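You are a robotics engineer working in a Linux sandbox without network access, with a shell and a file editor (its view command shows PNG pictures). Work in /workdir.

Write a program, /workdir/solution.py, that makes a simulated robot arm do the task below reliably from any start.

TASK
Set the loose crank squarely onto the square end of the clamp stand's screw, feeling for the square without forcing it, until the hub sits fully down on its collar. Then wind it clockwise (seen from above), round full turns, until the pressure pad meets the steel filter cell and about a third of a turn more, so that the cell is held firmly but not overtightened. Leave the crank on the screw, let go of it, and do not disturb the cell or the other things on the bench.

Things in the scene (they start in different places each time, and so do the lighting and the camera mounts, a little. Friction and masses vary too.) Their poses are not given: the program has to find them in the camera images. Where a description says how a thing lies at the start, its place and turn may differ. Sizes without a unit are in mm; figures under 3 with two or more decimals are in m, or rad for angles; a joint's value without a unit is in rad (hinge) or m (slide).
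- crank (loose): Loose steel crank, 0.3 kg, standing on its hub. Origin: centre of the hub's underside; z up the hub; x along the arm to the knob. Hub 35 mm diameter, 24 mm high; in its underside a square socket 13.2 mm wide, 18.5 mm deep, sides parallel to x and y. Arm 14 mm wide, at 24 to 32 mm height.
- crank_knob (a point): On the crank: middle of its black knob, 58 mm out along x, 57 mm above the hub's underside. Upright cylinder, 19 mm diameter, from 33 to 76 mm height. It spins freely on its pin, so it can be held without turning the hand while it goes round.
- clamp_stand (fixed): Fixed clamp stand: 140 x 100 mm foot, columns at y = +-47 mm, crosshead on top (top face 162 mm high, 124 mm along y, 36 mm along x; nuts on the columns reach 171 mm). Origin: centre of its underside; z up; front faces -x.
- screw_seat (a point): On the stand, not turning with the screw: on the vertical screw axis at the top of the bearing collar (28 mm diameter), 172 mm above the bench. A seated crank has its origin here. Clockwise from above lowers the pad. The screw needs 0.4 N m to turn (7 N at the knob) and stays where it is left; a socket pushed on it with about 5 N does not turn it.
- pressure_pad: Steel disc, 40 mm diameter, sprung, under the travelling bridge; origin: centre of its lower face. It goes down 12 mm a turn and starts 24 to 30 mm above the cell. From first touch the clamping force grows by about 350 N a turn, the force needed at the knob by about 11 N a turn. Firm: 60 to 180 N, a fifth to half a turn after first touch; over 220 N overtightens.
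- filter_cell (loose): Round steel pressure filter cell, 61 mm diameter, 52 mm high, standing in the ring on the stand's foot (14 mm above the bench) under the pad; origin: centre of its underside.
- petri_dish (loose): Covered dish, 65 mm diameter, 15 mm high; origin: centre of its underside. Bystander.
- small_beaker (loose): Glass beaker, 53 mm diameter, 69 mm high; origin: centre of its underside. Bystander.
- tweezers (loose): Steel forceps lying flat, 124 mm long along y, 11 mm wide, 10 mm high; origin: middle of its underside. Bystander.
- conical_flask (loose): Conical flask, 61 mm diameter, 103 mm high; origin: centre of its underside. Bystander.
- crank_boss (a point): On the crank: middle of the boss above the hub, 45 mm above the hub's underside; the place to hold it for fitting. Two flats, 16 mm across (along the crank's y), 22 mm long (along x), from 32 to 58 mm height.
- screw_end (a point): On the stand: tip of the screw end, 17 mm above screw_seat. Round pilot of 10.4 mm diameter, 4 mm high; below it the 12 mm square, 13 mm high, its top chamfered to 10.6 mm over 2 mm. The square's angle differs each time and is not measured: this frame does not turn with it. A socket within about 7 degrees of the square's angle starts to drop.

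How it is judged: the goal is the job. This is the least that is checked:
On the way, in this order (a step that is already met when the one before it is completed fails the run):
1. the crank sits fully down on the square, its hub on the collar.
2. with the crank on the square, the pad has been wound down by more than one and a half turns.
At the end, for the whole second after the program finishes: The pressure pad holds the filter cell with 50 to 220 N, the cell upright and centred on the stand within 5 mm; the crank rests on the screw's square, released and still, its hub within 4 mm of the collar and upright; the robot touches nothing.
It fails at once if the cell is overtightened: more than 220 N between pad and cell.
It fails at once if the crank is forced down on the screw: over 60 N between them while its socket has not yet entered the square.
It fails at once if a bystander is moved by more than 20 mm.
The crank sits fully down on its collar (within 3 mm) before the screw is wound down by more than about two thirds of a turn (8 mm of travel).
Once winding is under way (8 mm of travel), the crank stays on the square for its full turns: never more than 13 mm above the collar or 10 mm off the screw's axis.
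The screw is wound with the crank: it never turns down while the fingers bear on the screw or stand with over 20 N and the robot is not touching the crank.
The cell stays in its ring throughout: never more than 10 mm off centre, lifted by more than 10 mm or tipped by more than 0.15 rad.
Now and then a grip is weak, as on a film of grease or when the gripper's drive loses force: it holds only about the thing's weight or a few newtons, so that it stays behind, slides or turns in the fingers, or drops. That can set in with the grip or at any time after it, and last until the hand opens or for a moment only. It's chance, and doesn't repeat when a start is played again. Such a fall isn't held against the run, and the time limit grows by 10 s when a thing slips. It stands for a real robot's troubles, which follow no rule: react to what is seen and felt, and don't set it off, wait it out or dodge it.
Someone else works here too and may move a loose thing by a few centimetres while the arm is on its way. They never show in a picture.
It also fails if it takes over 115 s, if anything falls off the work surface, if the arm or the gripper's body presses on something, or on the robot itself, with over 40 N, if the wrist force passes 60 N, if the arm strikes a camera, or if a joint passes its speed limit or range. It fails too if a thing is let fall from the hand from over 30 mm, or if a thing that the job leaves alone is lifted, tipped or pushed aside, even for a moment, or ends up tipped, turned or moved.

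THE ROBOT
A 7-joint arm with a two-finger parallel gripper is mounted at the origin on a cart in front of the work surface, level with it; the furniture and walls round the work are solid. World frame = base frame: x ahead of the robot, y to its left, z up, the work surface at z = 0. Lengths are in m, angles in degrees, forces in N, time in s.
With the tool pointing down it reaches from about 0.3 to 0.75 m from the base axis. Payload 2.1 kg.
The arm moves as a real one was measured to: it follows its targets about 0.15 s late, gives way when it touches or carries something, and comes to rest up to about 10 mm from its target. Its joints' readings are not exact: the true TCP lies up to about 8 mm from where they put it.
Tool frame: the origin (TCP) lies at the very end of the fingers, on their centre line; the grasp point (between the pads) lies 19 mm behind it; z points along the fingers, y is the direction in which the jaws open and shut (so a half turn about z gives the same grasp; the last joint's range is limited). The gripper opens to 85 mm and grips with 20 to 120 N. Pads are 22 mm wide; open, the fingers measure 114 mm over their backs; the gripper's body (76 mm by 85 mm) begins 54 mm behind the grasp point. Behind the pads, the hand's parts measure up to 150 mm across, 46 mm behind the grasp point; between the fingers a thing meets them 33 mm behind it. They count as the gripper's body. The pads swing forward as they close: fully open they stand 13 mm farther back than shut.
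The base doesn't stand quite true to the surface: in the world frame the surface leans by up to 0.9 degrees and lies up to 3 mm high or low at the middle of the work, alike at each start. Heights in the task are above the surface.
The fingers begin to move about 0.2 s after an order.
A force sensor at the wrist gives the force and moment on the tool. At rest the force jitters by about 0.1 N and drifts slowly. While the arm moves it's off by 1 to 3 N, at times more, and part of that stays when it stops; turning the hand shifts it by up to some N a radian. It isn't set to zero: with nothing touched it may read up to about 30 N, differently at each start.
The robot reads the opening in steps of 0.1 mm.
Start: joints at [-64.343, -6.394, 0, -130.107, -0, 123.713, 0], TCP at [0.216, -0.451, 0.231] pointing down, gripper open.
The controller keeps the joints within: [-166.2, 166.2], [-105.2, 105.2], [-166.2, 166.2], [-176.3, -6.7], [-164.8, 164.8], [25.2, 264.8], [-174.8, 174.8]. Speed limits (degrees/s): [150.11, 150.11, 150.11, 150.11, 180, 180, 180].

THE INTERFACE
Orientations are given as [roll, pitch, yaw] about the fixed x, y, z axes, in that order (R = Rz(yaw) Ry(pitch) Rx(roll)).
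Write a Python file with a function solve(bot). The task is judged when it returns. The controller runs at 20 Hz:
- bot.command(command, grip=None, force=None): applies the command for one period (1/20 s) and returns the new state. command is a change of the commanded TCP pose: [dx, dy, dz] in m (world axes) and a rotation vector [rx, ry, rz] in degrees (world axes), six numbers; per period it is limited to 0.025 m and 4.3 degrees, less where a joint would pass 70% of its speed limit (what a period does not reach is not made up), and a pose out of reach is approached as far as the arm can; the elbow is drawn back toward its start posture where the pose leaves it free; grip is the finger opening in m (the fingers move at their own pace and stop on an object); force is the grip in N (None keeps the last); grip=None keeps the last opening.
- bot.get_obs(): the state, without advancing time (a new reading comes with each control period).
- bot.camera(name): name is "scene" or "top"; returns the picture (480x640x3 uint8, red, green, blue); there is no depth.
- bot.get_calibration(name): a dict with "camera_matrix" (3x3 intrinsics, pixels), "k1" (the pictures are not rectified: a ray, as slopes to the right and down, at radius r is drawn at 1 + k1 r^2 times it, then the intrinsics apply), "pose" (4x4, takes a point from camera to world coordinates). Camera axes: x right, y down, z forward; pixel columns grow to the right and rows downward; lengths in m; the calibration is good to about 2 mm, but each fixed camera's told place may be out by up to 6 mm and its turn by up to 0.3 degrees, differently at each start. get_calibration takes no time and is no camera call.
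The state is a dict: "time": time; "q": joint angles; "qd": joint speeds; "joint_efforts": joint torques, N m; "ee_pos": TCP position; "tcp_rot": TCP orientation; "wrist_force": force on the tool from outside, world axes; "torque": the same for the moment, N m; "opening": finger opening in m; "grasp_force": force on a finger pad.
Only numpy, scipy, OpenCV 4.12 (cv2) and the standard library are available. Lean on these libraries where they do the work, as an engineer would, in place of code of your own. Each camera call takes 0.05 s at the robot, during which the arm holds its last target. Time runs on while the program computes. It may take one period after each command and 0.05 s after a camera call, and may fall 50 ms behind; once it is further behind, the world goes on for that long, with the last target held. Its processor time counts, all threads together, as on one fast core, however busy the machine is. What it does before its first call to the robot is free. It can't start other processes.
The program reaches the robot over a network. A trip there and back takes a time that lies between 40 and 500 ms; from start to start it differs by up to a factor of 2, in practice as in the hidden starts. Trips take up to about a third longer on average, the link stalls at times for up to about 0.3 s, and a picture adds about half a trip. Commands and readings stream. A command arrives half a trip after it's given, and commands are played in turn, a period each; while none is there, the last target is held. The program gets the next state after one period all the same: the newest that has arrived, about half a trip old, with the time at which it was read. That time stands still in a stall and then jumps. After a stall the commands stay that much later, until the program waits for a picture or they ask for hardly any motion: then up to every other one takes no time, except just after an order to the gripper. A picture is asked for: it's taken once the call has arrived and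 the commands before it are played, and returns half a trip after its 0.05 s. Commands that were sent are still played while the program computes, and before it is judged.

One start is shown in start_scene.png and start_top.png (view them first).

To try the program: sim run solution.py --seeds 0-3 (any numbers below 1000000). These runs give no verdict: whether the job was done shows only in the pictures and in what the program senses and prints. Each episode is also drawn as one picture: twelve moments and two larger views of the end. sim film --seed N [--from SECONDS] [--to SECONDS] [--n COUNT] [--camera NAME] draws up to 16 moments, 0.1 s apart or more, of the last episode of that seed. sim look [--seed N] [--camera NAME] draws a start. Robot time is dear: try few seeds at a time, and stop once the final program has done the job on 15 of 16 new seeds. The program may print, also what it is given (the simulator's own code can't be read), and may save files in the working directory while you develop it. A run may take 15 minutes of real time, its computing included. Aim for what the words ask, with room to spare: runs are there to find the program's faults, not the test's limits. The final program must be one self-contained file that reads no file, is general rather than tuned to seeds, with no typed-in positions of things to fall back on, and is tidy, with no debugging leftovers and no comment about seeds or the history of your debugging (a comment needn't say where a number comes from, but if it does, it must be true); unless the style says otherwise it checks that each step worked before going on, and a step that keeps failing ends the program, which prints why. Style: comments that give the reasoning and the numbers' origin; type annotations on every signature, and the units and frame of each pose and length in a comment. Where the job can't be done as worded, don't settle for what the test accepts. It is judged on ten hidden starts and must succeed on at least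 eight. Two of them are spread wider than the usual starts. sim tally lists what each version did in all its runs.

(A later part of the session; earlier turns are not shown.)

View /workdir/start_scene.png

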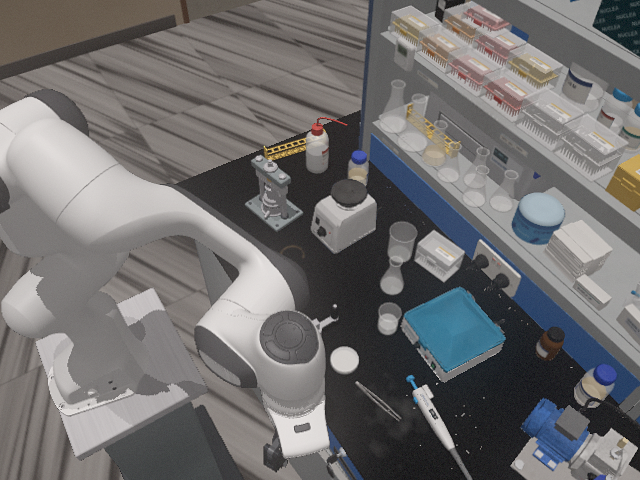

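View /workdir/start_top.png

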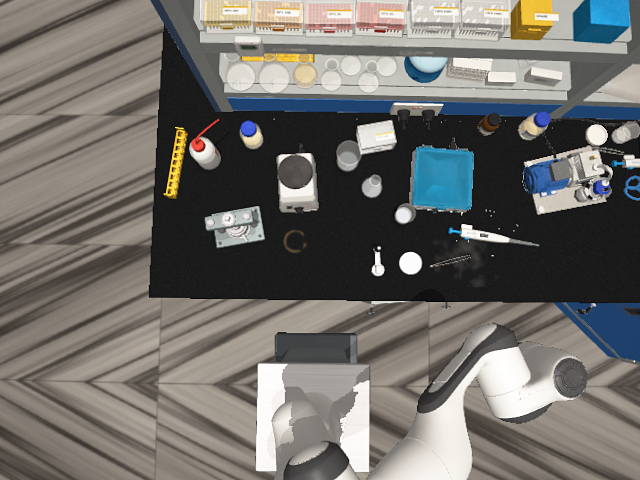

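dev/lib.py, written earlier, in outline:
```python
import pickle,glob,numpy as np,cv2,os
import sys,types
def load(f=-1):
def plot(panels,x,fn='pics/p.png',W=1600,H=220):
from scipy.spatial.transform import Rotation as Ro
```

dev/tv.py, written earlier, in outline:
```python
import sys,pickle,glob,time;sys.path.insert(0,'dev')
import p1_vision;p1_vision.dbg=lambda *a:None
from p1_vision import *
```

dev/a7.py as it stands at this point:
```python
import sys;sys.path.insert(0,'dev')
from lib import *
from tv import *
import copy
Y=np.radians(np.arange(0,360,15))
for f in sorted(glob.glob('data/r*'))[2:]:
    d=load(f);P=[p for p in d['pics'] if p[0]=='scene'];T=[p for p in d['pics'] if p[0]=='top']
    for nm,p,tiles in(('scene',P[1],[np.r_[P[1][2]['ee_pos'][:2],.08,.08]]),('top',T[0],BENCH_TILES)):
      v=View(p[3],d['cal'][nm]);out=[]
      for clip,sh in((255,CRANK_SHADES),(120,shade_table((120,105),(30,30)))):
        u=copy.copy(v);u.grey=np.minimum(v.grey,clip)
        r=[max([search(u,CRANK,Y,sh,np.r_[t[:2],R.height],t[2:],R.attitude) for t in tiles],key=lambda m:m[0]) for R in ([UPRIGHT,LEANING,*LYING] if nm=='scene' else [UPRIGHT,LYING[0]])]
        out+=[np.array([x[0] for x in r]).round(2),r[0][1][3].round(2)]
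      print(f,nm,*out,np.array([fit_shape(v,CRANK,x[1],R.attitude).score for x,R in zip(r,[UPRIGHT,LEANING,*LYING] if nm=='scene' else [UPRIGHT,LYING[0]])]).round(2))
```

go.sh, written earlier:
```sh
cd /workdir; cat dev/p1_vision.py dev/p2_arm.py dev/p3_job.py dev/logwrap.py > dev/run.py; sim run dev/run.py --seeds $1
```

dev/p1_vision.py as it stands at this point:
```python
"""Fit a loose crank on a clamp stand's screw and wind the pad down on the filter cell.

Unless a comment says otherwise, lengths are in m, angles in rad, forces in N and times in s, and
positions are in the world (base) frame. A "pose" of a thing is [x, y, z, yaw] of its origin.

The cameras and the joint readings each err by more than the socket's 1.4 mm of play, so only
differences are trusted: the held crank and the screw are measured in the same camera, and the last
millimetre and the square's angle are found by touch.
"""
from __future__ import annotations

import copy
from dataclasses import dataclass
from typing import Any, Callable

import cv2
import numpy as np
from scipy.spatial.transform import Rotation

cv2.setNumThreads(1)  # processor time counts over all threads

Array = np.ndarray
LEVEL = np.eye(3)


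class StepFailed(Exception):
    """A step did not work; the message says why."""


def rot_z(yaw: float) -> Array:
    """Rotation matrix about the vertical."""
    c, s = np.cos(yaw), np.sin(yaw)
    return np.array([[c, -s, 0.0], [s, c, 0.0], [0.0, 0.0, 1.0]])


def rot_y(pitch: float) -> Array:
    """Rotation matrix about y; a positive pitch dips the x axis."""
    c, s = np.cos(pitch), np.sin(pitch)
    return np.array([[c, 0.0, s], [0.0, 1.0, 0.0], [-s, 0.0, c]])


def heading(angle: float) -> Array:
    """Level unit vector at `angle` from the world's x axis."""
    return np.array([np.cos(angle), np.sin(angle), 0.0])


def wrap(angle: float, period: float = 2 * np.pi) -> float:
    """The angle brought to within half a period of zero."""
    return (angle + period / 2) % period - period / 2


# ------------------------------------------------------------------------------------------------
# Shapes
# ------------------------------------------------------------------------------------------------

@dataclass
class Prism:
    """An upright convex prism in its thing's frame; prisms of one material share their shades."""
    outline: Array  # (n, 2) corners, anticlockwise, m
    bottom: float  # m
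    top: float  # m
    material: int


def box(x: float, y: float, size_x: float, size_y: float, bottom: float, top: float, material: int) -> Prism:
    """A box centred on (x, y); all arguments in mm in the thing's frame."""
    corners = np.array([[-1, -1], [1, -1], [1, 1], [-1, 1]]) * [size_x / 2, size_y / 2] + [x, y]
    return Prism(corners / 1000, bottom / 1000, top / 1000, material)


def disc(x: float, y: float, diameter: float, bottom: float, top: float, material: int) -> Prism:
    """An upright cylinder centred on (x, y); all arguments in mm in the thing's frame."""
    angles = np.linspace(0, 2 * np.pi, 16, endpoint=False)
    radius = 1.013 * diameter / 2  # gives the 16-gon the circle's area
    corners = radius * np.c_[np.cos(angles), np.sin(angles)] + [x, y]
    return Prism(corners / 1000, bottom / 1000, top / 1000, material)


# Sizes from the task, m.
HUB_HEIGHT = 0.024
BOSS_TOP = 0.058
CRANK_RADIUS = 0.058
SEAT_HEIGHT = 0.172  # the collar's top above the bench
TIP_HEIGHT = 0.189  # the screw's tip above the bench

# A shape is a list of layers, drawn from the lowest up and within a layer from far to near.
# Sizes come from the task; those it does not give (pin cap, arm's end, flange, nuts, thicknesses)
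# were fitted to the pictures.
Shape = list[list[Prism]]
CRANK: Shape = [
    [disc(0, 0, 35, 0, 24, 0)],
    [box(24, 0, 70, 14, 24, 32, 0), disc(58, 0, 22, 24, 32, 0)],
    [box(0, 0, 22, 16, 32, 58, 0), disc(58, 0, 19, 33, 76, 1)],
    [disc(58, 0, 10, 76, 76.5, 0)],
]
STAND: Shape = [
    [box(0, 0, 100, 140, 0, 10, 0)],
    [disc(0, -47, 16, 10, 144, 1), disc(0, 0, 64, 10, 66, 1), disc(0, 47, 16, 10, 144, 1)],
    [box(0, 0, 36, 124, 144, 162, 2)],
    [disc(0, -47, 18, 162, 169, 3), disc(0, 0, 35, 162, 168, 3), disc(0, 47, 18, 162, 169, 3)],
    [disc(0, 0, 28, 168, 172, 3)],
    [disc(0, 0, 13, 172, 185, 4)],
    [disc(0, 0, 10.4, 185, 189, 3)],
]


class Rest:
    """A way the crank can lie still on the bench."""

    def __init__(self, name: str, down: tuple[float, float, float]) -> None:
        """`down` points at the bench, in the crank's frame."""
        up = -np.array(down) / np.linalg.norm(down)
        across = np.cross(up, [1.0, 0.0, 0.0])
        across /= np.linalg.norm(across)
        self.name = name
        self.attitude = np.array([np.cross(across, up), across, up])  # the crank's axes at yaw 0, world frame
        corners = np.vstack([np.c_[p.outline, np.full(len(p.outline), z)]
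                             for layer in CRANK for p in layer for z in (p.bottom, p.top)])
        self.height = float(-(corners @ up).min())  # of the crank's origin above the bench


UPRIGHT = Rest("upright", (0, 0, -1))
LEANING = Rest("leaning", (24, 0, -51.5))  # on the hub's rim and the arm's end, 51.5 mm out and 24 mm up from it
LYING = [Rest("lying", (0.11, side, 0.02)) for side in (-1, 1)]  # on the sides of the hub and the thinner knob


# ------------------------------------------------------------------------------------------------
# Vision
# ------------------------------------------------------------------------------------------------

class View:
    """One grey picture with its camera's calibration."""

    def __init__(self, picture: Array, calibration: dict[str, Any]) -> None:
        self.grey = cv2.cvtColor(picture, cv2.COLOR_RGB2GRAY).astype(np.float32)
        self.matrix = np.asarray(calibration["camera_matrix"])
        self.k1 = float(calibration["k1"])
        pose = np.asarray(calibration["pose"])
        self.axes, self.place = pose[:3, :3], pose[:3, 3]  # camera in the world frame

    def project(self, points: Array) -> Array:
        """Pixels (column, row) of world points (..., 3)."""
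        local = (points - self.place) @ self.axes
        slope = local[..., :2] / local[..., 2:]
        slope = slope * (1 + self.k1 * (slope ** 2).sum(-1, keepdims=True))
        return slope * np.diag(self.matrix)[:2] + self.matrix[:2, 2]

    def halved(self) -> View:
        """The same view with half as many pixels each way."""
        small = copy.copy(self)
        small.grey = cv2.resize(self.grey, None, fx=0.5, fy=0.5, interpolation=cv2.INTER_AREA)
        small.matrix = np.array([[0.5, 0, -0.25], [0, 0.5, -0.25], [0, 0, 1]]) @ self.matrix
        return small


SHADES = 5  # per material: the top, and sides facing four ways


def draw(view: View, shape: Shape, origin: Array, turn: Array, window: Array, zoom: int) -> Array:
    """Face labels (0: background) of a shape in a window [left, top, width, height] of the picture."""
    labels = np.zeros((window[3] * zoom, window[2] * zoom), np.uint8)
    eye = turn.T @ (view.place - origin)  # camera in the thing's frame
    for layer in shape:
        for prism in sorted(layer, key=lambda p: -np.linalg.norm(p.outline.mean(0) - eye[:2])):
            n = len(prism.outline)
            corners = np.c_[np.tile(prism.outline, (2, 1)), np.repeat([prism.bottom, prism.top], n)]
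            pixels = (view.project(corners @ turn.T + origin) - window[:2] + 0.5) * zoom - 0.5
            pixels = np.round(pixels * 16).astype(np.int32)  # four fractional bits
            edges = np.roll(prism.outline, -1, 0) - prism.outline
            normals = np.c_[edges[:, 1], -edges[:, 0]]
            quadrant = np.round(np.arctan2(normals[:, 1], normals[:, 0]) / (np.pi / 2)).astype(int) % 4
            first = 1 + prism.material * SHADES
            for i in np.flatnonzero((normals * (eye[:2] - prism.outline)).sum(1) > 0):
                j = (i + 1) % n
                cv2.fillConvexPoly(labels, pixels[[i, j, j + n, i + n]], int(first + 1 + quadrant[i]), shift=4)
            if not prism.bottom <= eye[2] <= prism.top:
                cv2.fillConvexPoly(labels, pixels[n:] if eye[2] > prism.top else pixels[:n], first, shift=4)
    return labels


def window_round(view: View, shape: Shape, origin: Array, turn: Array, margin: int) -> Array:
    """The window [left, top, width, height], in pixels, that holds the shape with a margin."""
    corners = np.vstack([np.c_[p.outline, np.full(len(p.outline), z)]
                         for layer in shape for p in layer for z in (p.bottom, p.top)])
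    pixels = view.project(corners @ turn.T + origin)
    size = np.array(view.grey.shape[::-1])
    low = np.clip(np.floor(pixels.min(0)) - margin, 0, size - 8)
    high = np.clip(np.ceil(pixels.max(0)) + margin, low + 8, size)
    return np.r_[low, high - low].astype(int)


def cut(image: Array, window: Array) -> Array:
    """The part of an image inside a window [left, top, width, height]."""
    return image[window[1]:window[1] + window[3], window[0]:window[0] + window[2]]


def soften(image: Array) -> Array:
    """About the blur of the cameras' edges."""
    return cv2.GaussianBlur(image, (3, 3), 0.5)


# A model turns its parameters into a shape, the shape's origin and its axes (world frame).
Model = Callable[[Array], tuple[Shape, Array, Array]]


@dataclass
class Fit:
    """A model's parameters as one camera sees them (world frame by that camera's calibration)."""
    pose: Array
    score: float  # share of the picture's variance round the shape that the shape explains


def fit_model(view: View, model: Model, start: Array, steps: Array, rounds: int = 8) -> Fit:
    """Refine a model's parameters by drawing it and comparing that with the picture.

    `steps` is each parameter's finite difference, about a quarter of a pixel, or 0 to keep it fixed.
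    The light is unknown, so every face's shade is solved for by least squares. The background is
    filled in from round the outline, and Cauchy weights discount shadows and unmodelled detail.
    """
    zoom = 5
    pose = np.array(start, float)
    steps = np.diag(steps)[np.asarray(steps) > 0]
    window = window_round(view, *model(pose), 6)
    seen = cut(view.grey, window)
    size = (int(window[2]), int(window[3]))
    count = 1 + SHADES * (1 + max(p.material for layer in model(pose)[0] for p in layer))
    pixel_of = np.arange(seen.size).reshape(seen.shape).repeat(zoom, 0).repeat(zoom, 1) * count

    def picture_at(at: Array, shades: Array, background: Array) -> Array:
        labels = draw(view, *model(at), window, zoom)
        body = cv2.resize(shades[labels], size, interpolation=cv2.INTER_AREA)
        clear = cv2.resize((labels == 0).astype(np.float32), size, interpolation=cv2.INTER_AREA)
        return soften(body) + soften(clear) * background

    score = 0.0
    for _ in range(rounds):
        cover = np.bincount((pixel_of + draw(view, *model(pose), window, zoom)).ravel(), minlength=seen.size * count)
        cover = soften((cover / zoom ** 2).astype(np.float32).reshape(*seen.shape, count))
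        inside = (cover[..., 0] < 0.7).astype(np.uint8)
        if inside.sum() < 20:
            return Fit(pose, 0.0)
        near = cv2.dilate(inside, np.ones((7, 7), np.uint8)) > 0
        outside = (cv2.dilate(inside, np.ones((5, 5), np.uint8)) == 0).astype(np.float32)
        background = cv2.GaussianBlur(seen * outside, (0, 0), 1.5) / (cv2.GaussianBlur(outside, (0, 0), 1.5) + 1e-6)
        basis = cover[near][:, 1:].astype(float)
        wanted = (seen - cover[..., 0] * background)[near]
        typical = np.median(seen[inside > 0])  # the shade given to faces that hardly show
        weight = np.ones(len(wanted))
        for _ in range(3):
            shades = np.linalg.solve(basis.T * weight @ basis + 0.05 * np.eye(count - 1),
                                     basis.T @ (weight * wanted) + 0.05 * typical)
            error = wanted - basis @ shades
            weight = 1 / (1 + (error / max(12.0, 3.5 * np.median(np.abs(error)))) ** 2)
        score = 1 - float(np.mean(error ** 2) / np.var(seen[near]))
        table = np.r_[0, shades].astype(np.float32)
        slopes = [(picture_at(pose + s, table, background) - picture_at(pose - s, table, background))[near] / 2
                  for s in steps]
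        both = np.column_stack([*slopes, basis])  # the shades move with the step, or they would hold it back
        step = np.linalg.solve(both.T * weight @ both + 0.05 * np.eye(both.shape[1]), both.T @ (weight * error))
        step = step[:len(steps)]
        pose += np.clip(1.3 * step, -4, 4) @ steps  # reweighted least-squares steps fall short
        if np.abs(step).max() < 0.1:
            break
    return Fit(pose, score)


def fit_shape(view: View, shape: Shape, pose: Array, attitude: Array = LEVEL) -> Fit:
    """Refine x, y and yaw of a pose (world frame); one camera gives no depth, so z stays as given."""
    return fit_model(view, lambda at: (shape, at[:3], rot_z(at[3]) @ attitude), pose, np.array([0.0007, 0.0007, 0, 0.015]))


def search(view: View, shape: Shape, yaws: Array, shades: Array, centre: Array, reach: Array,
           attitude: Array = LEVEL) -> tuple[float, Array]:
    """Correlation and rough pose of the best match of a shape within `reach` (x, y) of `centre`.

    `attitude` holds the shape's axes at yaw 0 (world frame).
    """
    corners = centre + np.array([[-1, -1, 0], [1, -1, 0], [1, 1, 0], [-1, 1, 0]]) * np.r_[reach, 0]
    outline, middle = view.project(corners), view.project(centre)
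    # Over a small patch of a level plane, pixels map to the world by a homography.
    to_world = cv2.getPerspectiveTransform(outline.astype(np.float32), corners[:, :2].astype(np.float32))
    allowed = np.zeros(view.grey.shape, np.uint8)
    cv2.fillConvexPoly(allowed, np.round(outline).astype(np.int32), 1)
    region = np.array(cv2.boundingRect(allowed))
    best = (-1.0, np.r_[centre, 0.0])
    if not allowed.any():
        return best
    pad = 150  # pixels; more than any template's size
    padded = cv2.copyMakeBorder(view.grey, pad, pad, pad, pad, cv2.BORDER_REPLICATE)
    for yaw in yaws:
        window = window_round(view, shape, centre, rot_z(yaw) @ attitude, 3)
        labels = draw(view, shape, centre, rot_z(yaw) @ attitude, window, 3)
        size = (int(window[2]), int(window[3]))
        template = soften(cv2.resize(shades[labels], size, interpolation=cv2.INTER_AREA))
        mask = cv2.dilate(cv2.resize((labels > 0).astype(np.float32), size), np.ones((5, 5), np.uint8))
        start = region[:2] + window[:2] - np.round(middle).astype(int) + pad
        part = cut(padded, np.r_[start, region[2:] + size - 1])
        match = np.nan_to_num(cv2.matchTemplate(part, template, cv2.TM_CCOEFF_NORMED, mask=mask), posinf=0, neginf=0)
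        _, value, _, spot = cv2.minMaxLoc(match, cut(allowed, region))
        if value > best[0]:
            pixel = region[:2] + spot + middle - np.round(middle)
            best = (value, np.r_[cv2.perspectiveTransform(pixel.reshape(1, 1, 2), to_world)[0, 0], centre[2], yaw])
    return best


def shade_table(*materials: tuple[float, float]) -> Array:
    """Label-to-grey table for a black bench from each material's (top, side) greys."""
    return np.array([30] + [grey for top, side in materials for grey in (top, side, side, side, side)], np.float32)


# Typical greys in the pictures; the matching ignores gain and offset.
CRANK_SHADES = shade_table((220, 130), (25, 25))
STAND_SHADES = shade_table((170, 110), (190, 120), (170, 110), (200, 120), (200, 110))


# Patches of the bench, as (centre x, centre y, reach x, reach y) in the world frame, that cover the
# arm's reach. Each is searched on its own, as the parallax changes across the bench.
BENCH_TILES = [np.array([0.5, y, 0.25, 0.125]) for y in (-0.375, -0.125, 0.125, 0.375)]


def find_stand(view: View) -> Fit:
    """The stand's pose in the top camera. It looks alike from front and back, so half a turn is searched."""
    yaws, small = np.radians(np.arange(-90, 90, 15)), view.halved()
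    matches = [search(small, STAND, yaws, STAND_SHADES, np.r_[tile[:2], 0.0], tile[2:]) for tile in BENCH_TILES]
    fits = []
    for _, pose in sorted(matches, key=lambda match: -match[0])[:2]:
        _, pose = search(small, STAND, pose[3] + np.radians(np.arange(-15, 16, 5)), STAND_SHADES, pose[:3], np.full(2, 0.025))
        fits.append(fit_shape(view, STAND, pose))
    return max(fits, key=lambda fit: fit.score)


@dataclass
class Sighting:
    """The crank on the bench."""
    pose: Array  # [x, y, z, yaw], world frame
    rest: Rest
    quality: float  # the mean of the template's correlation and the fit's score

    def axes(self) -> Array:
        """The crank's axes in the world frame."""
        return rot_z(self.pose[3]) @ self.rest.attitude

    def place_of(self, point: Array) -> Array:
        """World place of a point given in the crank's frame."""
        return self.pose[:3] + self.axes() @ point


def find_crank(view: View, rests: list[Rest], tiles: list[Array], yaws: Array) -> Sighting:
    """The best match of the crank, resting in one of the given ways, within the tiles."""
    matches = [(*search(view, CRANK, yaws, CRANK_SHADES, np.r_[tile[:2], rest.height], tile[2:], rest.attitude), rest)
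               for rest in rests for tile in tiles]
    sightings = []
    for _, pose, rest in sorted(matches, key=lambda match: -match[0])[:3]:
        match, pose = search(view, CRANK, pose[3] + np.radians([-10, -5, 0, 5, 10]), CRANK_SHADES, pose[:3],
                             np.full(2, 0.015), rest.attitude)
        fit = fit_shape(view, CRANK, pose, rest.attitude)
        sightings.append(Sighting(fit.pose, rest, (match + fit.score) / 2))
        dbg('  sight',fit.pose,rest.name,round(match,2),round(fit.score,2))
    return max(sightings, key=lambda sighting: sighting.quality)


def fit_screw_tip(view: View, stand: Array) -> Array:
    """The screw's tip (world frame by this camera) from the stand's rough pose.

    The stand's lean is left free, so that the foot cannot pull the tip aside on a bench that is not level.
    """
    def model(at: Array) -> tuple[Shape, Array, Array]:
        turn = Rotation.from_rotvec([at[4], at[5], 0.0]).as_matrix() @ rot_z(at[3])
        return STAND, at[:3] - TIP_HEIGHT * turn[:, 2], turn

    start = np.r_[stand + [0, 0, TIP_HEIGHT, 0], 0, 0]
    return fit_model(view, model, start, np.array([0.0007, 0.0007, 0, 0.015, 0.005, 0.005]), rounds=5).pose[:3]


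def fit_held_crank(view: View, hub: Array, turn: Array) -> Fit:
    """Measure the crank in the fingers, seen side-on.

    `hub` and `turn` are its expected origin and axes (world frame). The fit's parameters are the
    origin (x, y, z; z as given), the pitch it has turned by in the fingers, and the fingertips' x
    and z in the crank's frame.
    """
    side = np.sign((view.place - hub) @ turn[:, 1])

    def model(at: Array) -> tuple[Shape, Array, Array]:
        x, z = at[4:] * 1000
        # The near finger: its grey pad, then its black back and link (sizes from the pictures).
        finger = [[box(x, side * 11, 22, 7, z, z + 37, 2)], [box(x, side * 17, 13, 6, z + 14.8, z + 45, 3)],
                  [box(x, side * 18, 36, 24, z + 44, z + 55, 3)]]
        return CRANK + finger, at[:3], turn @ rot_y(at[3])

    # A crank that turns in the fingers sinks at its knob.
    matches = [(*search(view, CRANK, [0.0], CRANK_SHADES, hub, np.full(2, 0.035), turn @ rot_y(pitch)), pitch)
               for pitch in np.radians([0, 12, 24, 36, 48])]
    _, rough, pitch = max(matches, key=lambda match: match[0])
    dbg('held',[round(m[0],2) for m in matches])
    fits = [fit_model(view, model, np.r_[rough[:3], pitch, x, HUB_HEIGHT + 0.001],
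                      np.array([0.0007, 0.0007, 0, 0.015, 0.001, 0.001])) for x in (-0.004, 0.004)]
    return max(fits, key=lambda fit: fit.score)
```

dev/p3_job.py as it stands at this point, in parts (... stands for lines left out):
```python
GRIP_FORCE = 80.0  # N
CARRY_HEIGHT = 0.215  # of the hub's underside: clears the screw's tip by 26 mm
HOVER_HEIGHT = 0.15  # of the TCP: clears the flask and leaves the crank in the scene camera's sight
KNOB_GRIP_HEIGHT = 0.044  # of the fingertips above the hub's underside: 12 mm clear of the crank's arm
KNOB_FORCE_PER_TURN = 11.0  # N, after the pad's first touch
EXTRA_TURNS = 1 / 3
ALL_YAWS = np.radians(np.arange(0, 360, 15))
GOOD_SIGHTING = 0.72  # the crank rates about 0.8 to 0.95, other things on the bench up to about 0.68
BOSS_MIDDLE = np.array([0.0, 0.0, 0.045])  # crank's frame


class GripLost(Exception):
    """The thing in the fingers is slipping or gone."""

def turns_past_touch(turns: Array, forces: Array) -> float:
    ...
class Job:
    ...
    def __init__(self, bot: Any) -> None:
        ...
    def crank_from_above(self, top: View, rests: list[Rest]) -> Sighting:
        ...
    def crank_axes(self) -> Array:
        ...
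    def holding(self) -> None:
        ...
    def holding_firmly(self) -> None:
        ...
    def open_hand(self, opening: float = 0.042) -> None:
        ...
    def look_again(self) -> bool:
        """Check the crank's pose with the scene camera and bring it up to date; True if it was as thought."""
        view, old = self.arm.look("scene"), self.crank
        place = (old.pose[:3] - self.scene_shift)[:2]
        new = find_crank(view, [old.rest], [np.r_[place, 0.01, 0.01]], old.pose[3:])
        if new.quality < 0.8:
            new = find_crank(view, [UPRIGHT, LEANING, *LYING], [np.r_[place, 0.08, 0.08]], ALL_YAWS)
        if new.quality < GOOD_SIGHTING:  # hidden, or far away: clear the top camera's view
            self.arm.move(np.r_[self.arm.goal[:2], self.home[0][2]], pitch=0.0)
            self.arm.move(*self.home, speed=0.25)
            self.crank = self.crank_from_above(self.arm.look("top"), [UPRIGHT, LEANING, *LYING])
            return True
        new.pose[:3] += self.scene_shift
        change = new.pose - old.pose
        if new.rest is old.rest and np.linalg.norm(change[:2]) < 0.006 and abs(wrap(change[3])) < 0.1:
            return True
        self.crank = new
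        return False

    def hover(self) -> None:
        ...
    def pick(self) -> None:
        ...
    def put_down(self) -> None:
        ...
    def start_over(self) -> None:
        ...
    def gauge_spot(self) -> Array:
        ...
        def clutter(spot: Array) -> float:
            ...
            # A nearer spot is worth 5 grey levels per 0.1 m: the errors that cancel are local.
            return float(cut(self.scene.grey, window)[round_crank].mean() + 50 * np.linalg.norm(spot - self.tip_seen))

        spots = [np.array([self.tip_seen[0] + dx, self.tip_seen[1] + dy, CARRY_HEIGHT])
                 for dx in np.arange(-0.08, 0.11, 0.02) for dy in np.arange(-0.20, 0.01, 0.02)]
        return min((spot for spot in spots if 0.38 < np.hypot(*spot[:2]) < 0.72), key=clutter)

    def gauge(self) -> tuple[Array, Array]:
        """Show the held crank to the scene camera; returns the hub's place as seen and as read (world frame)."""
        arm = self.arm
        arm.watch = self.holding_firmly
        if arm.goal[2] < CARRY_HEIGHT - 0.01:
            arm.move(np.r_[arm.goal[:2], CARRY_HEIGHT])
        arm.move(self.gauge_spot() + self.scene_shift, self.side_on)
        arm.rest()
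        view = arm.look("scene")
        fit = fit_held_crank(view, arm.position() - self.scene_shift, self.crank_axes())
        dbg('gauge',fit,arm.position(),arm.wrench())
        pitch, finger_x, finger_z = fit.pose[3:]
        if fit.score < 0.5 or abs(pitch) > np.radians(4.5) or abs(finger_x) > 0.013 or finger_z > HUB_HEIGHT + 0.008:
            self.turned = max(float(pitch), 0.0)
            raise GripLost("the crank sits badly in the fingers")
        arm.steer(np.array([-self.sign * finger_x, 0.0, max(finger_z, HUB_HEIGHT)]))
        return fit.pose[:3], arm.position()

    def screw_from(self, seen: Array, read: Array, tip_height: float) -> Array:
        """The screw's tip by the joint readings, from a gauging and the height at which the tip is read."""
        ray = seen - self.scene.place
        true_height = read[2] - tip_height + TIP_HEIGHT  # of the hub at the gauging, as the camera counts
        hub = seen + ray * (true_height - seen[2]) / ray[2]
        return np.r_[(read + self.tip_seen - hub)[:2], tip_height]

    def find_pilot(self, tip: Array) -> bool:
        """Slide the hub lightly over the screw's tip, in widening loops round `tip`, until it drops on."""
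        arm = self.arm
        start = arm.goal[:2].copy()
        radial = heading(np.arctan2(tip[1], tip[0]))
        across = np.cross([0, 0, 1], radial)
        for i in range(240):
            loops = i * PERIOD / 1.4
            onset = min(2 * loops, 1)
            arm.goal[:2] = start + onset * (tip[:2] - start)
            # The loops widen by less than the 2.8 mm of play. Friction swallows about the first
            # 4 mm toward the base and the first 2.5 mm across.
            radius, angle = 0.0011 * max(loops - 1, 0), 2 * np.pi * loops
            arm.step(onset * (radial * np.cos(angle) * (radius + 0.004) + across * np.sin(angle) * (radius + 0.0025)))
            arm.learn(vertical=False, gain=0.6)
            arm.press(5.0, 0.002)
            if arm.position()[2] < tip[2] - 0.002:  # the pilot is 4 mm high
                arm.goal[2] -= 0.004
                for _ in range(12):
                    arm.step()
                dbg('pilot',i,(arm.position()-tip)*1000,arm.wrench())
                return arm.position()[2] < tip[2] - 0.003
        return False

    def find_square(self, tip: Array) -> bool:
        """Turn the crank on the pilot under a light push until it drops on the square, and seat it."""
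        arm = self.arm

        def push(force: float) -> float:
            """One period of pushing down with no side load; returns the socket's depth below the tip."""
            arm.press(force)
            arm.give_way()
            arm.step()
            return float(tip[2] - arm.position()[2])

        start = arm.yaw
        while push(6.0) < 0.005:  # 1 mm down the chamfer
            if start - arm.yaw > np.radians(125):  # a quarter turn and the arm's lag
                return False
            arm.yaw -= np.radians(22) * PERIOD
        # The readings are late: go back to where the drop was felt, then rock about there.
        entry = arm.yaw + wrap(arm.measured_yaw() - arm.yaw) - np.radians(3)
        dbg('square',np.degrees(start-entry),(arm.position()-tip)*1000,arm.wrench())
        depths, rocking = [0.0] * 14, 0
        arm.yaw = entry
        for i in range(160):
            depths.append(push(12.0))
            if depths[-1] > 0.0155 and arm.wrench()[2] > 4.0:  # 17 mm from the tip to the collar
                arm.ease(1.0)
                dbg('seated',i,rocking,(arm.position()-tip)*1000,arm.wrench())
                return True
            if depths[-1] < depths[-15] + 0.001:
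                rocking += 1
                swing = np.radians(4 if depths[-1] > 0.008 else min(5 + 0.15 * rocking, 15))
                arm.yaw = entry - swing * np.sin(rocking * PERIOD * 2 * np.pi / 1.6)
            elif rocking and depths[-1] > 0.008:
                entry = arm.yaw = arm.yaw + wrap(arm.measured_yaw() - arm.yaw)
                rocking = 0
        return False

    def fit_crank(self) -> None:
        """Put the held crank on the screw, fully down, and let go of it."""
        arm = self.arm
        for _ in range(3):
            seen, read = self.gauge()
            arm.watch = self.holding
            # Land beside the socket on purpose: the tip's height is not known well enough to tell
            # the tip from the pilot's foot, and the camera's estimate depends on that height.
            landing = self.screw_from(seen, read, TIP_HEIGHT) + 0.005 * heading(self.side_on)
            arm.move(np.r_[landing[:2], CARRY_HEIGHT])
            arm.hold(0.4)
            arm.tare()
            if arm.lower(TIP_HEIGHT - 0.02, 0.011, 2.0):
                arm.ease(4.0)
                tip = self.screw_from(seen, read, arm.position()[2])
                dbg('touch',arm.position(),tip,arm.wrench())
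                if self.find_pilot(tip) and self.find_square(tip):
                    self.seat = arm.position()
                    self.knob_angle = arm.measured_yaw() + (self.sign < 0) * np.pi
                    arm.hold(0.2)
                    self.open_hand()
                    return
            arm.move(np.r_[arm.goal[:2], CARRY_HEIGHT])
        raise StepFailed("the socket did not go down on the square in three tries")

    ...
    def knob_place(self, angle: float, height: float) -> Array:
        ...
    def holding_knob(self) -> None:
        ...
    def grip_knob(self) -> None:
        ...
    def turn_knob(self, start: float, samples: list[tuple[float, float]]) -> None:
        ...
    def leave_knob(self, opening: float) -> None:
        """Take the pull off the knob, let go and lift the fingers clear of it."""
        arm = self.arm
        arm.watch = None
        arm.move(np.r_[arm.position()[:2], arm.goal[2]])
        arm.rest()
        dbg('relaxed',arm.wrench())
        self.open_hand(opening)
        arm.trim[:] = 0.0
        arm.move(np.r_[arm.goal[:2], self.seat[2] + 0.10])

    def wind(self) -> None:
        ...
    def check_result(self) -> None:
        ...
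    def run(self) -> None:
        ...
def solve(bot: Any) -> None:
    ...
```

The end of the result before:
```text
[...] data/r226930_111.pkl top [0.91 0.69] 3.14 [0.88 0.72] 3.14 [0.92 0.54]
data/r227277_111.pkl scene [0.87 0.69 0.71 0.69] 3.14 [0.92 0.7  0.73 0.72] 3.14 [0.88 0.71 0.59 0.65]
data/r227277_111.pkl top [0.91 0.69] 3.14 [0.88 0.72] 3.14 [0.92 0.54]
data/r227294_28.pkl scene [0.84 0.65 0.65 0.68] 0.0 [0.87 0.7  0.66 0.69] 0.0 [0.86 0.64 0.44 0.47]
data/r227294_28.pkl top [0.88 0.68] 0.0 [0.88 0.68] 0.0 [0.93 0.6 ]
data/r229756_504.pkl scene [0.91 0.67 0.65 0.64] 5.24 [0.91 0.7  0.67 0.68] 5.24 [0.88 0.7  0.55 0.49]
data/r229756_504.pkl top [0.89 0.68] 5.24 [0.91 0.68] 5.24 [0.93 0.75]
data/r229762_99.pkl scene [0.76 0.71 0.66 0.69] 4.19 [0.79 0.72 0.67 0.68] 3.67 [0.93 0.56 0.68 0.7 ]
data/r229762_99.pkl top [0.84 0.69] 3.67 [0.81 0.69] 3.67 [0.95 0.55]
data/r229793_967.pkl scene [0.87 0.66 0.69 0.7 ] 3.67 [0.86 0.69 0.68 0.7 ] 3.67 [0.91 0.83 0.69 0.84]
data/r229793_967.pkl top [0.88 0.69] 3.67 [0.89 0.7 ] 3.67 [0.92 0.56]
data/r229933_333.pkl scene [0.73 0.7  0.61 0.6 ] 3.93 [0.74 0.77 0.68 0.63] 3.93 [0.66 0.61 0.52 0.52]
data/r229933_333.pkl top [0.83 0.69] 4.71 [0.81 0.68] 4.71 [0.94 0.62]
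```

```bash
cd /workdir; cat > dev/a7.py <<'E'
import sys;sys.path.insert(0,'dev')
from lib import *
from tv import *
import copy
d=load('data/r229933_333.pkl');p=[p for p in d['pics'] if p[0]=='scene'][1];v=View(p[3],d['cal']['scene'])
u=copy.copy(v);u.grey=np.minimum(v.grey,120);ims=[]
for y in np.arange(3.7,5.1,.13):
    m,ps=search(v,CRANK,[y],CRANK_SHADES,np.array([.52,.09,0]),np.full(2,.08));m2,_=search(u,CRANK,[y],shade_table((120,105),(30,30)),np.array([.52,.09,0]),np.full(2,.08));f=fit_shape(v,CRANK,ps);print(round(y,2),round(m,2),round(m2,2),ps,f)
E
python3 dev/a7.py
```

```text
3.7 0.7 0.76 [0.54  0.099 0.    3.7  ] Fit(pose=array([0.539, 0.101, 0.   , 3.772]), score=0.7017367591277678)
3.83 0.73 0.77 [0.538 0.1   0.    3.83 ] Fit(pose=array([0.538, 0.101, 0.   , 3.805]), score=0.6969017223436929)
3.96 0.73 0.74 [0.538 0.1   0.    3.96 ] Fit(pose=array([0.538, 0.1  , 0.   , 3.961]), score=0.6727662284381504)
4.09 0.72 0.69 [0.536 0.097 0.    4.09 ] Fit(pose=array([0.537, 0.099, 0.   , 4.088]), score=0.6730006953385819)
4.22 0.68 0.63 [0.538 0.096 0.    4.22 ] Fit(pose=array([0.538, 0.098, 0.   , 4.271]), score=0.6257868091915317)
4.35 0.67 0.62 [0.538 0.096 0.    4.35 ] Fit(pose=array([0.538, 0.099, 0.   , 4.431]), score=0.6869390749988014)
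4.48 0.7 0.68 [0.538 0.096 0.    4.48 ] Fit(pose=array([0.538, 0.098, 0.   , 4.454]), score=0.6908953013951058)
4.61 0.63 0.66 [0.536 0.097 0.    4.61 ] Fit(pose=array([0.538, 0.099, 0.   , 4.56 ]), score=0.6091246913243649)
4.74 0.72 0.75 [0.54  0.099 0.    4.74 ] Fit(pose=array([0.538, 0.1  , 0.   , 4.821]), score=0.8295504030217947)
4.87 0.76 0.79 [0.538 0.1   0.    4.87 ] Fit(pose=array([0.538, 0.1  , 0.   , 4.827]), score=0.8162981139710097)
5.0 0.57 0.59 [0.536 0.097 0.    5.   ] Fit(pose=array([0.538, 0.1  , 0.   , 4.828]), score=0.815055449993087)
```

```bash
cd /workdir; python3 - <<'E'
s=open('dev/p1_vision.py').read()
a=s.index("def find_crank(");b=s.index("def fit_screw_tip(")
s=s[:a]+'''def find_crank(view: View, rests: list[Rest], tiles: list[Array], yaws: Array) -> Sighting:
    """The best match of the crank within the tiles, trying the ways of resting in turn until one is clear."""
    sightings = []
    for rest in rests:
        # The match is sharp in yaw, so a coarse one may lose to a false one: several are refined.
        matches = [search(view, CRANK, sector, CRANK_SHADES, np.r_[tile[:2], rest.height], tile[2:], rest.attitude)
                   for tile in tiles for sector in np.array_split(yaws, 1 + len(yaws) // 4)]
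        for _, pose in sorted(matches, key=lambda match: -match[0])[:4]:
            match, pose = search(view, CRANK, pose[3] + np.radians(np.arange(-9, 10, 3)), CRANK_SHADES, pose[:3],
                                 np.full(2, 0.015), rest.attitude)
            fit = fit_shape(view, CRANK, pose, rest.attitude)
            sightings.append(Sighting(fit.pose, rest, (match + fit.score) / 2))
            dbg('  sight',fit.pose,rest.name,round(match,2),round(fit.score,2))
            if sightings[-1].quality > 0.87:
                return sightings[-1]
    return max(sightings, key=lambda sighting: sighting.quality)


'''+s[b:]
a=s.index("def fit_held_crank(")
s=s[:a]+'''def held_crank(view: View, hub: Array, turn: Array) -> Model:
    """A model of the crank in the fingers, seen side-on, near `hub` and with the axes `turn` (world frame).

    Its parameters are the origin (x, y, z, world frame), the pitch the crank has turned by in the
    fingers, and the fingertips' x and z in the crank's frame.
    """
    side = np.sign((view.place - hub) @ turn[:, 1])

    def model(at: Array) -> tuple[Shape, Array, Array]:
        x, z = at[4:] * 1000
        # The near finger: its grey pad, then its black back and link (sizes from the pictures).
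        finger = [[box(x, side * 11, 22, 7, z, z + 37, 2)], [box(x, side * 17, 13, 6, z + 14.8, z + 45, 3)],
                  [box(x, side * 18, 36, 24, z + 44, z + 55, 3)]]
        return CRANK + finger, at[:3], turn @ rot_y(at[3])

    return model


def fit_held_crank(view: View, hub: Array, turn: Array) -> Fit:
    """Fit `held_crank` against a dark background, with z as given."""
    # A crank that turns in the fingers sinks at its knob.
    matches = [(*search(view, CRANK, [0.0], CRANK_SHADES, hub, np.full(2, 0.035), turn @ rot_y(pitch)), pitch)
               for pitch in np.radians([0, 12, 24, 36, 48])]
    _, rough, pitch = max(matches, key=lambda match: match[0])
    dbg('held',[round(m[0],2) for m in matches])
    fits = [fit_model(view, held_crank(view, hub, turn), np.r_[rough[:3], pitch, x, HUB_HEIGHT + 0.001],
                      np.array([0.0007, 0.0007, 0, 0.015, 0.001, 0.001])) for x in (-0.004, 0.004)]
    return max(fits, key=lambda fit: fit.score)
'''
open('dev/p1_vision.py','w').write(s)

s=open('dev/p3_job.py').read()
s=s.replace("GOOD_SIGHTING = 0.72  # the crank rates about 0.8 to 0.95, other things on the bench up to about 0.68","GOOD_SIGHTING = 0.77  # the crank rates about 0.8 to 0.95, other things on the bench up to about 0.74")
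s=s.replace('''[np.r_[place, 0.01, 0.01]], old.pose[3:])
        if new.quality < 0.8:
            new = find_crank(view, [UPRIGHT, LEANING, *LYING], [np.r_[place, 0.08, 0.08]], ALL_YAWS)
''','''[np.r_[place, 0.07, 0.07]], old.pose[3:])
        if new.quality < 0.8:
            new = max(new, find_crank(view, [UPRIGHT, LEANING], [np.r_[place, 0.07, 0.07]], ALL_YAWS),
                      key=lambda sighting: sighting.quality)
''')
s=s.replace('''    def gauge(self) -> tuple[Array, Array]:
        """Show the held crank to the scene camera; returns the hub's place as seen and as read (world frame)."""''','''    def gauge(self) -> tuple[Array, Array]:
        """Show the held crank to the scene camera.

        Returns the parameters of `held_crank` as seen, and the hub's place by the joint readings (world frame).
        """''').replace("return fit.pose[:3], arm.position()","return fit.pose, arm.position()")
s=s.replace('''        ray = seen - self.scene.place
''','''        seen = seen[:3]
        ray = seen - self.scene.place
''')
s=s.replace('''    def find_pilot(''','''    def screw_at_touch(self, seen: Array, rough: Array) -> Array:
        """Improve the tip's `rough` place (by the joint readings) with a picture of the hub resting on it.

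        Here the hub's height is known and all errors of camera and arm cancel; but the background
        is poor, so the crank's seat in the fingers is kept as `seen` at the gauging.
        """
        arm = self.arm
        view = arm.look("scene")
        hub = arm.position()
        expected = self.tip_seen + np.r_[(hub - rough)[:2], 0.0]
        model = held_crank(view, expected, self.crank_axes())
        sight = heading(self.side_on + np.pi / 2)  # the direction in which the gauging errs most
        fits = [fit_model(view, model, np.r_[expected + shift * sight, seen[3:]], np.array([0.0007, 0.0007, 0, 0, 0, 0]), 6)
                for shift in (-0.005, 0.0, 0.005)]
        best = max(fits, key=lambda fit: fit.score)
        dbg('on tip',[(((expected-f.pose[:3])[:2]*1000).round(1),round(f.score,2)) for f in fits])
        error = expected - best.pose[:3]
        return rough + error if np.linalg.norm(error) < 0.011 else rough

    def find_pilot(''')
s=s.replace('''                tip = self.screw_from(seen, read, arm.position()[2])
''','''                tip = self.screw_at_touch(seen, self.screw_from(seen, read, arm.position()[2]))
''')
s=s.replace('''                arm.goal[2] -= 0.004
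                for _ in range(12):
                    arm.step()
''','''                arm.goal, arm.trim[:2] = np.r_[arm.position()[:2], arm.goal[2] - 0.004], 0.0
                arm.hold(0.6)
''')
a=s.index("        start = arm.yaw\n        while push");b=s.index("        depths, rocking =")
s=s[:a]+'''        def take_back_overshoot() -> None:
            """The readings are late: return to the yaw at which the last one was taken."""
            arm.yaw += wrap(arm.measured_yaw() - arm.yaw)

        for _ in range(12):
            depth = push(6.0)
        start, slow_until = arm.yaw, np.inf
        while depth < 0.0072:  # past the pilot (4 mm) and the chamfer (2 mm)
            if start - arm.yaw > np.radians(135):  # a quarter turn, the chamfer's width and the arm's lag
                return False
            if depth > 0.0048:  # sinking on the chamfer: the flats are near
                if arm.yaw < slow_until:
                    take_back_overshoot()
                    dbg('chamfer',np.degrees(start-arm.yaw),(arm.position()-tip)*1000,arm.wrench())
                slow_until = arm.yaw - np.radians(8)
            slow = arm.yaw > slow_until
            arm.yaw -= np.radians(9 if slow else 22) * PERIOD
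            depth = push(8.0 if slow else 6.0)
        take_back_overshoot()
        entry = arm.yaw
        dbg('square',np.degrees(start-entry),(arm.position()-tip)*1000,arm.wrench())
'''+s[b:]
a=s.index("        depths, rocking =");b=s.index("    def fit_crank(")
s=s[:a]+'''        depths, rocking = [0.0] * 14, 0
        for i in range(130):
            depths.append(push(12.0))
            if depths[-1] > 0.0155 and arm.wrench()[2] > 4.0:  # 17 mm from the tip to the collar
                arm.ease(1.0)
                dbg('seated',i,rocking,(arm.position()-tip)*1000,arm.wrench())
                return True
            if depths[-1] < depths[-15] + 0.001:  # it binds: rock it within the socket's play
                rocking += 1
                arm.yaw = entry + np.radians(5) * np.sin(rocking * PERIOD * 2 * np.pi / 1.6)
        return False

'''+s[b:]
s=s.replace('''        arm.move(np.r_[arm.position()[:2], arm.goal[2]])
        arm.rest()
''','''        arm.move(np.r_[arm.position()[:2], arm.goal[2]])
        arm.hold(0.4)
        for _ in range(10):
            arm.give_way()
            arm.step()
''')
s=s.replace('''            arm.move(np.r_[arm.goal[:2], CARRY_HEIGHT])
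        raise''','''            arm.move(np.r_[arm.goal[:2], CARRY_HEIGHT])
            arm.rest()
        raise''')
open('dev/p3_job.py','w').write(s)
E
bash dev/go.sh 211,179,214,107 2>&1 | cut -c1-200
```

```text
seed 211: ran (94.83 s, 3.06 s of it while the program computed)
  peaks (forces smoothed over 0.04 s; joint_speed as a share of its limit): {'wrist_N': 11.64, 'joint_speed': 0.69}; upsets: ['crank was moved 22 mm at 6.1 s']
  printed:
    2.4   sight [0.5221 0.0969 0.     4.8107] upright 0.93 0.94
    2.4 survey Fit(pose=array([0.4437, 0.259 , 0.    , 0.0979]), score=0.9138328484974472) Fit(pose=array([0.4391, 0.2491, 0.    , 0.0893]), score=0.799142563522561) [0.4386 0.2493 0.189 ]
    7.3   sight [0.5384 0.1001 0.     4.826 ] upright 0.77 0.82
    7.5   sight [0.5383 0.1004 0.     3.7991] upright 0.72 0.68
    7.6   sight [0.5383 0.1004 0.     3.7991] upright 0.72 0.68
    7.7   sight [0.5384 0.1004 0.     4.8222] upright 0.77 0.82
    7.7   sight [0.5388 0.0984 0.     1.3378] upright 0.68 0.58
    8.1   sight [0.5447 0.1127 0.0075 4.1602] leaning 0.7 0.72
    8.3   sight [0.5365 0.081  0.0075 1.4931] leaning 0.68 0.55
    8.4   sight [0.5364 0.1047 0.0075 4.7076] leaning 0.62 0.55
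    8.5   sight [0.531  0.0883 0.0075 1.0131] leaning 0.61 0.57
    10.3   sight [0.5385 0.1004 0.     4.8212] upright 0.8 0.82
    15.9 hub top [0.5419 0.104  0.0334] [-1.2434 -0.7302  7.601  -0.065   0.2797 -0.0127]
    16.8 gripped [0.543  0.104  0.0094] [-1.2545 -0.4714  5.5801 -0.0007  0.3166  0.0011] 0.014497000000000001 81.54660486689181
    21.0 held [0.7, 0.57, 0.46, 0.4, 0.47]
    21.2 gauge Fit(pose=array([0.4428, 0.076 , 0.2087, 0.0145, 0.0037, 0.024 ]), score=0.7955723346282148) [0.4605 0.0899 0.2087] [ 0.0719 -0.0321 -4.0058  0.0822  0.1297 -0.1249]
    25.7 on tip [(array([0.9, 3.4]), 0.78), (array([1.1, 3.2]), 0.77), (array([1.1, 2.6]), 0.77)]
    25.7 touch [0.459  0.2635 0.198 ] [0.4505 0.2607 0.198 ] [-0.4094 -1.8154  4.7372 -0.2875  0.2393  0.004 ]
    28.9 pilot 50 [ 0.4156  2.6857 -4.1829] [ 1.1673  1.3807  2.8498  0.6869 -0.2455 -0.0178]
    33.5 chamfer 78.23239728832337 [-0.3335  3.541  -4.8216] [ 0.8702  0.2082  3.8304  0.4261 -0.2587  0.1539]
    39.7 chamfer 126.99109897047673 [ 1.1555  5.3179 -4.8391] [ 0.5584 -3.1298  5.3363 -0.687  -0.2297  0.2309]
    46.2 held [0.72, 0.59, 0.46, 0.39, 0.47]
    46.3 gauge Fit(pose=array([0.4398, 0.0797, 0.2132, 0.0109, 0.0036, 0.0244]), score=0.7913284626456843) [0.4536 0.0948 0.2132] [ 0.2994 -1.3349 -0.1729 -0.2649 -0.0522  0.01  ]
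    50.9 on tip [(array([0.9, 4. ]), 0.78), (array([0.8, 3.9]), 0.78), (array([0.7, 3.7]), 0.77)]
    50.9 touch [0.457  0.2624 0.1975] [0.4499 0.2607 0.1976] [-0.5502 -0.9465  5.8699 -0.1239  0.2931  0.0045]
    54.2 pilot 52 [-0.8194  3.9222 -4.4635] [ 0.5006 -0.4503  4.0832 -0.0014 -0.1278  0.001 ]
    58.2 chamfer 63.17476706740903 [ 0.5495  4.5212 -4.8502] [ 1.7154 -0.4251  4.7704  0.1219 -0.425   0.1092]
    60.1 square 75.61771985438024 [ 0.5137  4.5886 -7.2267] [ 1.1855 -0.0837  3.8131  0.2708 -0.3792  0.1282]
    61.5 seated 20 0 [  0.7577   5.1112 -16.7263] [-0.6091 -1.146   6.386  -0.1192  0.0595  0.1461]
    65.3 at knob [ 1.694   1.4173 -2.4358]
    66.1 knob [ 0.0252  1.     -0.4393] [-0.1335 -0.2796  0.4436 -0.0595 -0.0408 -0.0059] 0.016359000000000002 78.10125589370728
    89.2 wound 2.753843001734469 0.3194142933514061 11.410631001986165 [0.4507 0.2658 0.1808] -1.6948598406397548 [-3.1778 -5.984  -5.0062  0.0388 -0.139   0.0606]
    90.5 relaxed [ 1.88    2.8194 -0.7118  0.94   -0.6625 -0.0154]
    93.3 final 0.5446991920471191 [0.003  0.0067 0.     0.1745] Fit(pose=array([  0.4395,   0.2523,   0.172 , -18.6881]), score=0.8160043534472331)
    /workdir/data/r233468_333.pkl
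seed 179: ran (69.61 s, 2.11 s of it while the program computed)
  peaks (forces smoothed over 0.04 s; joint_speed as a share of its limit): {'wrist_N': 12.44, 'joint_speed': 0.44}
  printed:
    2.6   sight [ 0.6364 -0.1657  0.      3.6247] upright 0.93 0.92
    2.6 survey Fit(pose=array([ 0.5283,  0.2982,  0.    , -0.2586]), score=0.9425361595917936) Fit(pose=array([ 0.5201,  0.2914,  0.    , -0.2685]), score=0.8278723100477514) [0.52   0.2909 0.189 ]
    7.6   sight [ 0.6282 -0.1651  0.      3.6222] upright 0.91 0.9
    8.9   sight [ 0.6283 -0.1651  0.      3.6207] upright 0.93 0.9
    14.0 hub top [ 0.6324 -0.1616  0.0367] [-1.3294  0.6667  5.6918  0.0471  0.3759 -0.006 ]
    14.6 gripped [ 0.6338 -0.1624  0.0128] [-0.7463  0.0122  2.7264 -0.1415  0.1739 -0.0006] 0.014497000000000001 80.3189742565155
    18.9 held [0.58, 0.37, 0.2, 0.19, 0.33]
    19.1 gauge Fit(pose=array([ 0.5322,  0.0727,  0.2088, -0.0278,  0.0024,  0.0244]), score=0.719512623566978) [0.5426 0.091  0.2088] [ 0.2742  0.6272 -2.9186  0.0111 -0.1382  0.1649]
    23.7 on tip [(array([-0.7,  3.5]), 0.67), (array([-1.7,  1.3]), 0.68), (array([-2.5, -0.5]), 0.68)]
    23.7 touch [0.535  0.3052 0.1976] [0.5258 0.3002 0.1977] [-1.1084 -0.7189  5.7771 -0.0542  0.3553  0.0115]
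    32.4 pilot 161 [ 1.3553  5.6305 -3.8118] [ 2.1577  2.9678  2.7838  0.9879 -0.7172 -0.0072]
    36.0 chamfer 52.32416405888103 [ 2.8212  6.4008 -5.397 ] [ 2.7008  0.4606  2.307   0.1663 -0.8242  0.1366]
    36.1 square 55.261827011067005 [ 3.1694  6.5258 -7.4677] [ 2.6052  1.4377  0.7455  0.4602 -0.8209  0.1392]
    37.7 seated 25 0 [  3.5709   7.1156 -16.5456] [-0.0233 -0.8193  6.9316 -0.2715  0.0616  0.1553]
    41.5 at knob [-1.9605  0.4766 -0.215 ]
    42.3 knob [-0.0315 -0.2052  0.219 ] [-0.2602  0.5543  0.1279  0.1716  0.0156  0.0071] 0.016359000000000002 78.09696435928345
    64.2 wound 2.6153773710335217 0.3189905823435776 11.6187370640506 [0.5293 0.3073 0.1811] 1.7505436553361147 [-9.4549 -7.6123 -1.6584  0.119  -0.2534  0.1716]
    65.6 relaxed [ 3.8836  0.553  -0.5393  0.2296 -1.2269  0.0492]
    68.0 final 0.3863554000854492 [0.0059 0.0059 0.     0.1745] Fit(pose=array([  0.5235,   0.2971,   0.172 , -14.4678]), score=0.7812006411575746)
    /workdir/data/r233379_967.pkl
seed 214: ran (84.25 s, 2.59 s of it while the program computed)
  peaks (forces smoothed over 0.04 s; joint_speed as a share of its limit): {'wrist_N': 12.29, 'joint_speed': 0.7}; upsets: ['crank was moved 24 mm at 5.3 s']
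  printed:
    2.7   sight [ 0.573  -0.1396  0.      0.9127] upright 0.94 0.95
    2.7 survey Fit(pose=array([0.4596, 0.2218, 0.    , 0.281 ]), score=0.8700980410355539) Fit(pose=array([0.4576, 0.2135, 0.    , 0.2843]), score=0.6885106449866527) [0.4574 0.2131 0.189 ]
    7.5   sight [ 0.5869 -0.1599  0.      0.8962] upright 0.85 0.79
    8.9   sight [ 0.5868 -0.1604  0.      0.9023] upright 0.9 0.85
    13.8 hub top [ 0.5885 -0.1563  0.0363] [-1.0165 -0.0627  6.3927 -0.0716  0.2648 -0.0168]
    14.4 gripped [ 0.5895 -0.1565  0.0124] [-1.2928  0.1943  7.972  -0.0725  0.25   -0.0038] 0.014497000000000001 81.750396729567
    18.8 held [0.67, 0.53, 0.41, 0.44, 0.49]
    19.0 gauge Fit(pose=array([ 0.4666,  0.055 ,  0.2089,  0.0303, -0.0024,  0.0229]), score=0.7457153236840597) [0.4759 0.0733 0.2089] [-1.7967  0.9754 -2.7256  0.1099 -0.0565  0.0524]
    23.4 on tip [(array([0., 4.]), 0.63), (array([-0.7,  2.5]), 0.63), (array([-0.7,  1.3]), 0.63)]
    23.4 touch [0.4747 0.2312 0.1984] [0.4644 0.2254 0.1984] [-1.1101 -1.0552  6.2805 -0.2602  0.3964  0.0016]
    26.2 pilot 42 [-0.4252  1.8526 -3.8225] [ 0.7728 -1.7038  5.5867 -0.4521 -0.1984  0.0023]
    29.2 chamfer 45.09082154480403 [ 0.4241  2.7665 -5.2119] [ 2.8865  1.3848  1.7813  0.1066 -0.8204  0.0127]
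    41.3 held [0.64, 0.56, 0.47, 0.44, 0.48]
    41.4 gauge Fit(pose=array([ 0.4709,  0.0636,  0.2099,  0.0316, -0.0027,  0.0252]), score=0.6408771851445172) [0.482  0.0812 0.2099] [ 0.0678 -0.6038 -0.0619 -0.1431  0.0529  0.0033]
    45.9 on tip [(array([1. , 4.4]), 0.67), (array([0.5, 3.3]), 0.69), (array([0.2, 2.4]), 0.68)]
    45.9 touch [0.4719 0.2274 0.1971] [0.4654 0.2258 0.1971] [-0.8416 -0.9382  5.7643 -0.1313  0.2136  0.0031]
    48.9 pilot 48 [-1.2135  0.932  -3.4021] [ 3.0681 -0.2678  0.5329  0.0534 -1.0701 -0.0063]
    51.7 chamfer 35.867803305857834 [ 0.424   1.3842 -5.3158] [ 1.9425  1.4498  2.0882  0.3133 -0.7591 -0.0083]
    51.9 square 39.1664419032725 [ 0.7471  1.5524 -8.4301] [ 1.6533  1.6901  0.791   0.3106 -0.731  -0.0092]
    53.4 seated 22 0 [  1.1267   1.7892 -16.3147] [-1.8638  0.0892  7.1025 -0.2006  0.3453 -0.0143]
    56.8 at knob [ 2.6555  0.9877 -1.1053]
    57.5 knob [1.1676 0.256  0.2348] [-0.1058 -0.3666  0.4247 -0.1155  0.0613  0.0008] 0.016359000000000002 78.05285453796387
    79.1 wound 2.585621149717299 0.319307494632488 12.027742117294492 [0.4665 0.2276 0.1808] -1.0407514168618703 [-8.0984 -2.7136 -0.3184 -0.0479  0.1703  0.0679]
    80.5 relaxed [-2.8329 -0.1045  0.7961 -0.0879  0.8303  0.0158]
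    82.7 final 0.24240553379058838 [0.0032 0.0064 0.     0.1745] Fit(pose=array([  0.4597,   0.2187,   0.172 , -17.0925]), score=0.7069609880607749)
    /workdir/data/r233400_812.pkl
seed 107: ran (66.57 s, 2.51 s of it while the program computed)
  peaks (forces smoothed over 0.04 s; joint_speed as a share of its limit): {'wrist_N': 11.91, 'joint_speed': 0.3}
  printed:
    3.1   sight [0.5066 0.015  0.     4.9165] upright 0.96 0.95
    3.1 survey Fit(pose=array([0.4536, 0.1647, 0.    , 0.1651]), score=0.8911422956060586) Fit(pose=array([0.453 , 0.1614, 0.    , 0.164 ]), score=0.7439248519867615) [0.4524 0.161  0.189 ]
    7.6   sight [0.5064 0.0143 0.     4.9313] upright 0.92 0.88
    13.0 hub top [0.5074 0.012  0.0339] [-1.7969  0.4248  8.9668  0.0947  0.459   0.0097]
    13.6 gripped [0.5084 0.0118 0.01  ] [-0.5027  0.4252  2.0287  0.0604  0.1407  0.0156] 0.014364 81.7958434277989
    17.6 held [0.73, 0.53, 0.45, 0.39, 0.45]
    17.7 gauge Fit(pose=array([0.4825, 0.0876, 0.2086, 0.0182, 0.007 , 0.0235]), score=0.761142083496992) [0.4971 0.0992 0.2086] [ 0.3535  0.9846 -2.4182 -0.064   0.1041 -0.0643]
    21.6 on tip [(array([0.1, 1.2]), 0.76), (array([-0.5, -0.1]), 0.76), (array([-0.7, -0.4]), 0.76)]
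    21.6 touch [0.4628 0.1724 0.1984] [0.4562 0.1676 0.1983] [-0.7485 -1.4582  7.3018 -0.2592  0.3857  0.008 ]
    23.3 pilot 20 [-0.5695  2.2536 -4.0775] [ 0.6106  2.1367  3.1987  0.814  -0.1179 -0.0469]
    24.2 chamfer 0.4987222786487819 [-0.6518  2.8609 -4.8181] [ 1.8601  1.0612  1.5307  0.4564 -0.4853 -0.0354]
    31.3 chamfer 80.30934579835301 [ 0.1298  2.7515 -4.8156] [ 0.3421 -0.5572  4.118   0.3503 -0.4667  0.0808]
    32.2 square 84.9995716447383 [ 0.213   3.4616 -7.2911] [ 2.3739 -1.4529  0.7542  0.0516 -1.1049  0.0715]
    33.7 seated 21 0 [  1.3986   3.7834 -16.4563] [-1.8105 -1.7212  7.198  -0.064   0.1207  0.137 ]
    37.4 at knob [ 2.3266  3.3534 -2.9727]
    38.4 knob [ 1.4341  1.7641 -1.0645] [ 0.0135  0.1931  0.1099  0.0191 -0.0542 -0.0038] 0.016492 78.09212565422058
    61.2 wound 2.7091634648062137 0.31846748778314404 11.634565353097369 [0.4576 0.1713 0.1819] -1.9087719221097483 [-0.6858  1.8968  2.4383  0.045  -0.0286 -0.0023]
    62.6 relaxed [ 2.1568  2.4504 -1.7914  0.8591 -0.768  -0.0016]
    65.0 final 0.6305122971534729 [0.     0.     0.     0.1745] Fit(pose=array([  0.4529,   0.161 ,   0.172 , -18.7061]), score=0.8213684416357324)
    /workdir/data/r233375_45.pkl
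seed 107 drawn, picture: /workdir/pics/film_16_107.png
seed 179 drawn, picture: /workdir/pics/film_16_179.png
seed 211 drawn, picture: /workdir/pics/film_16_211.png
seed 214 drawn, picture: /workdir/pics/film_16_214.png
4 run
```

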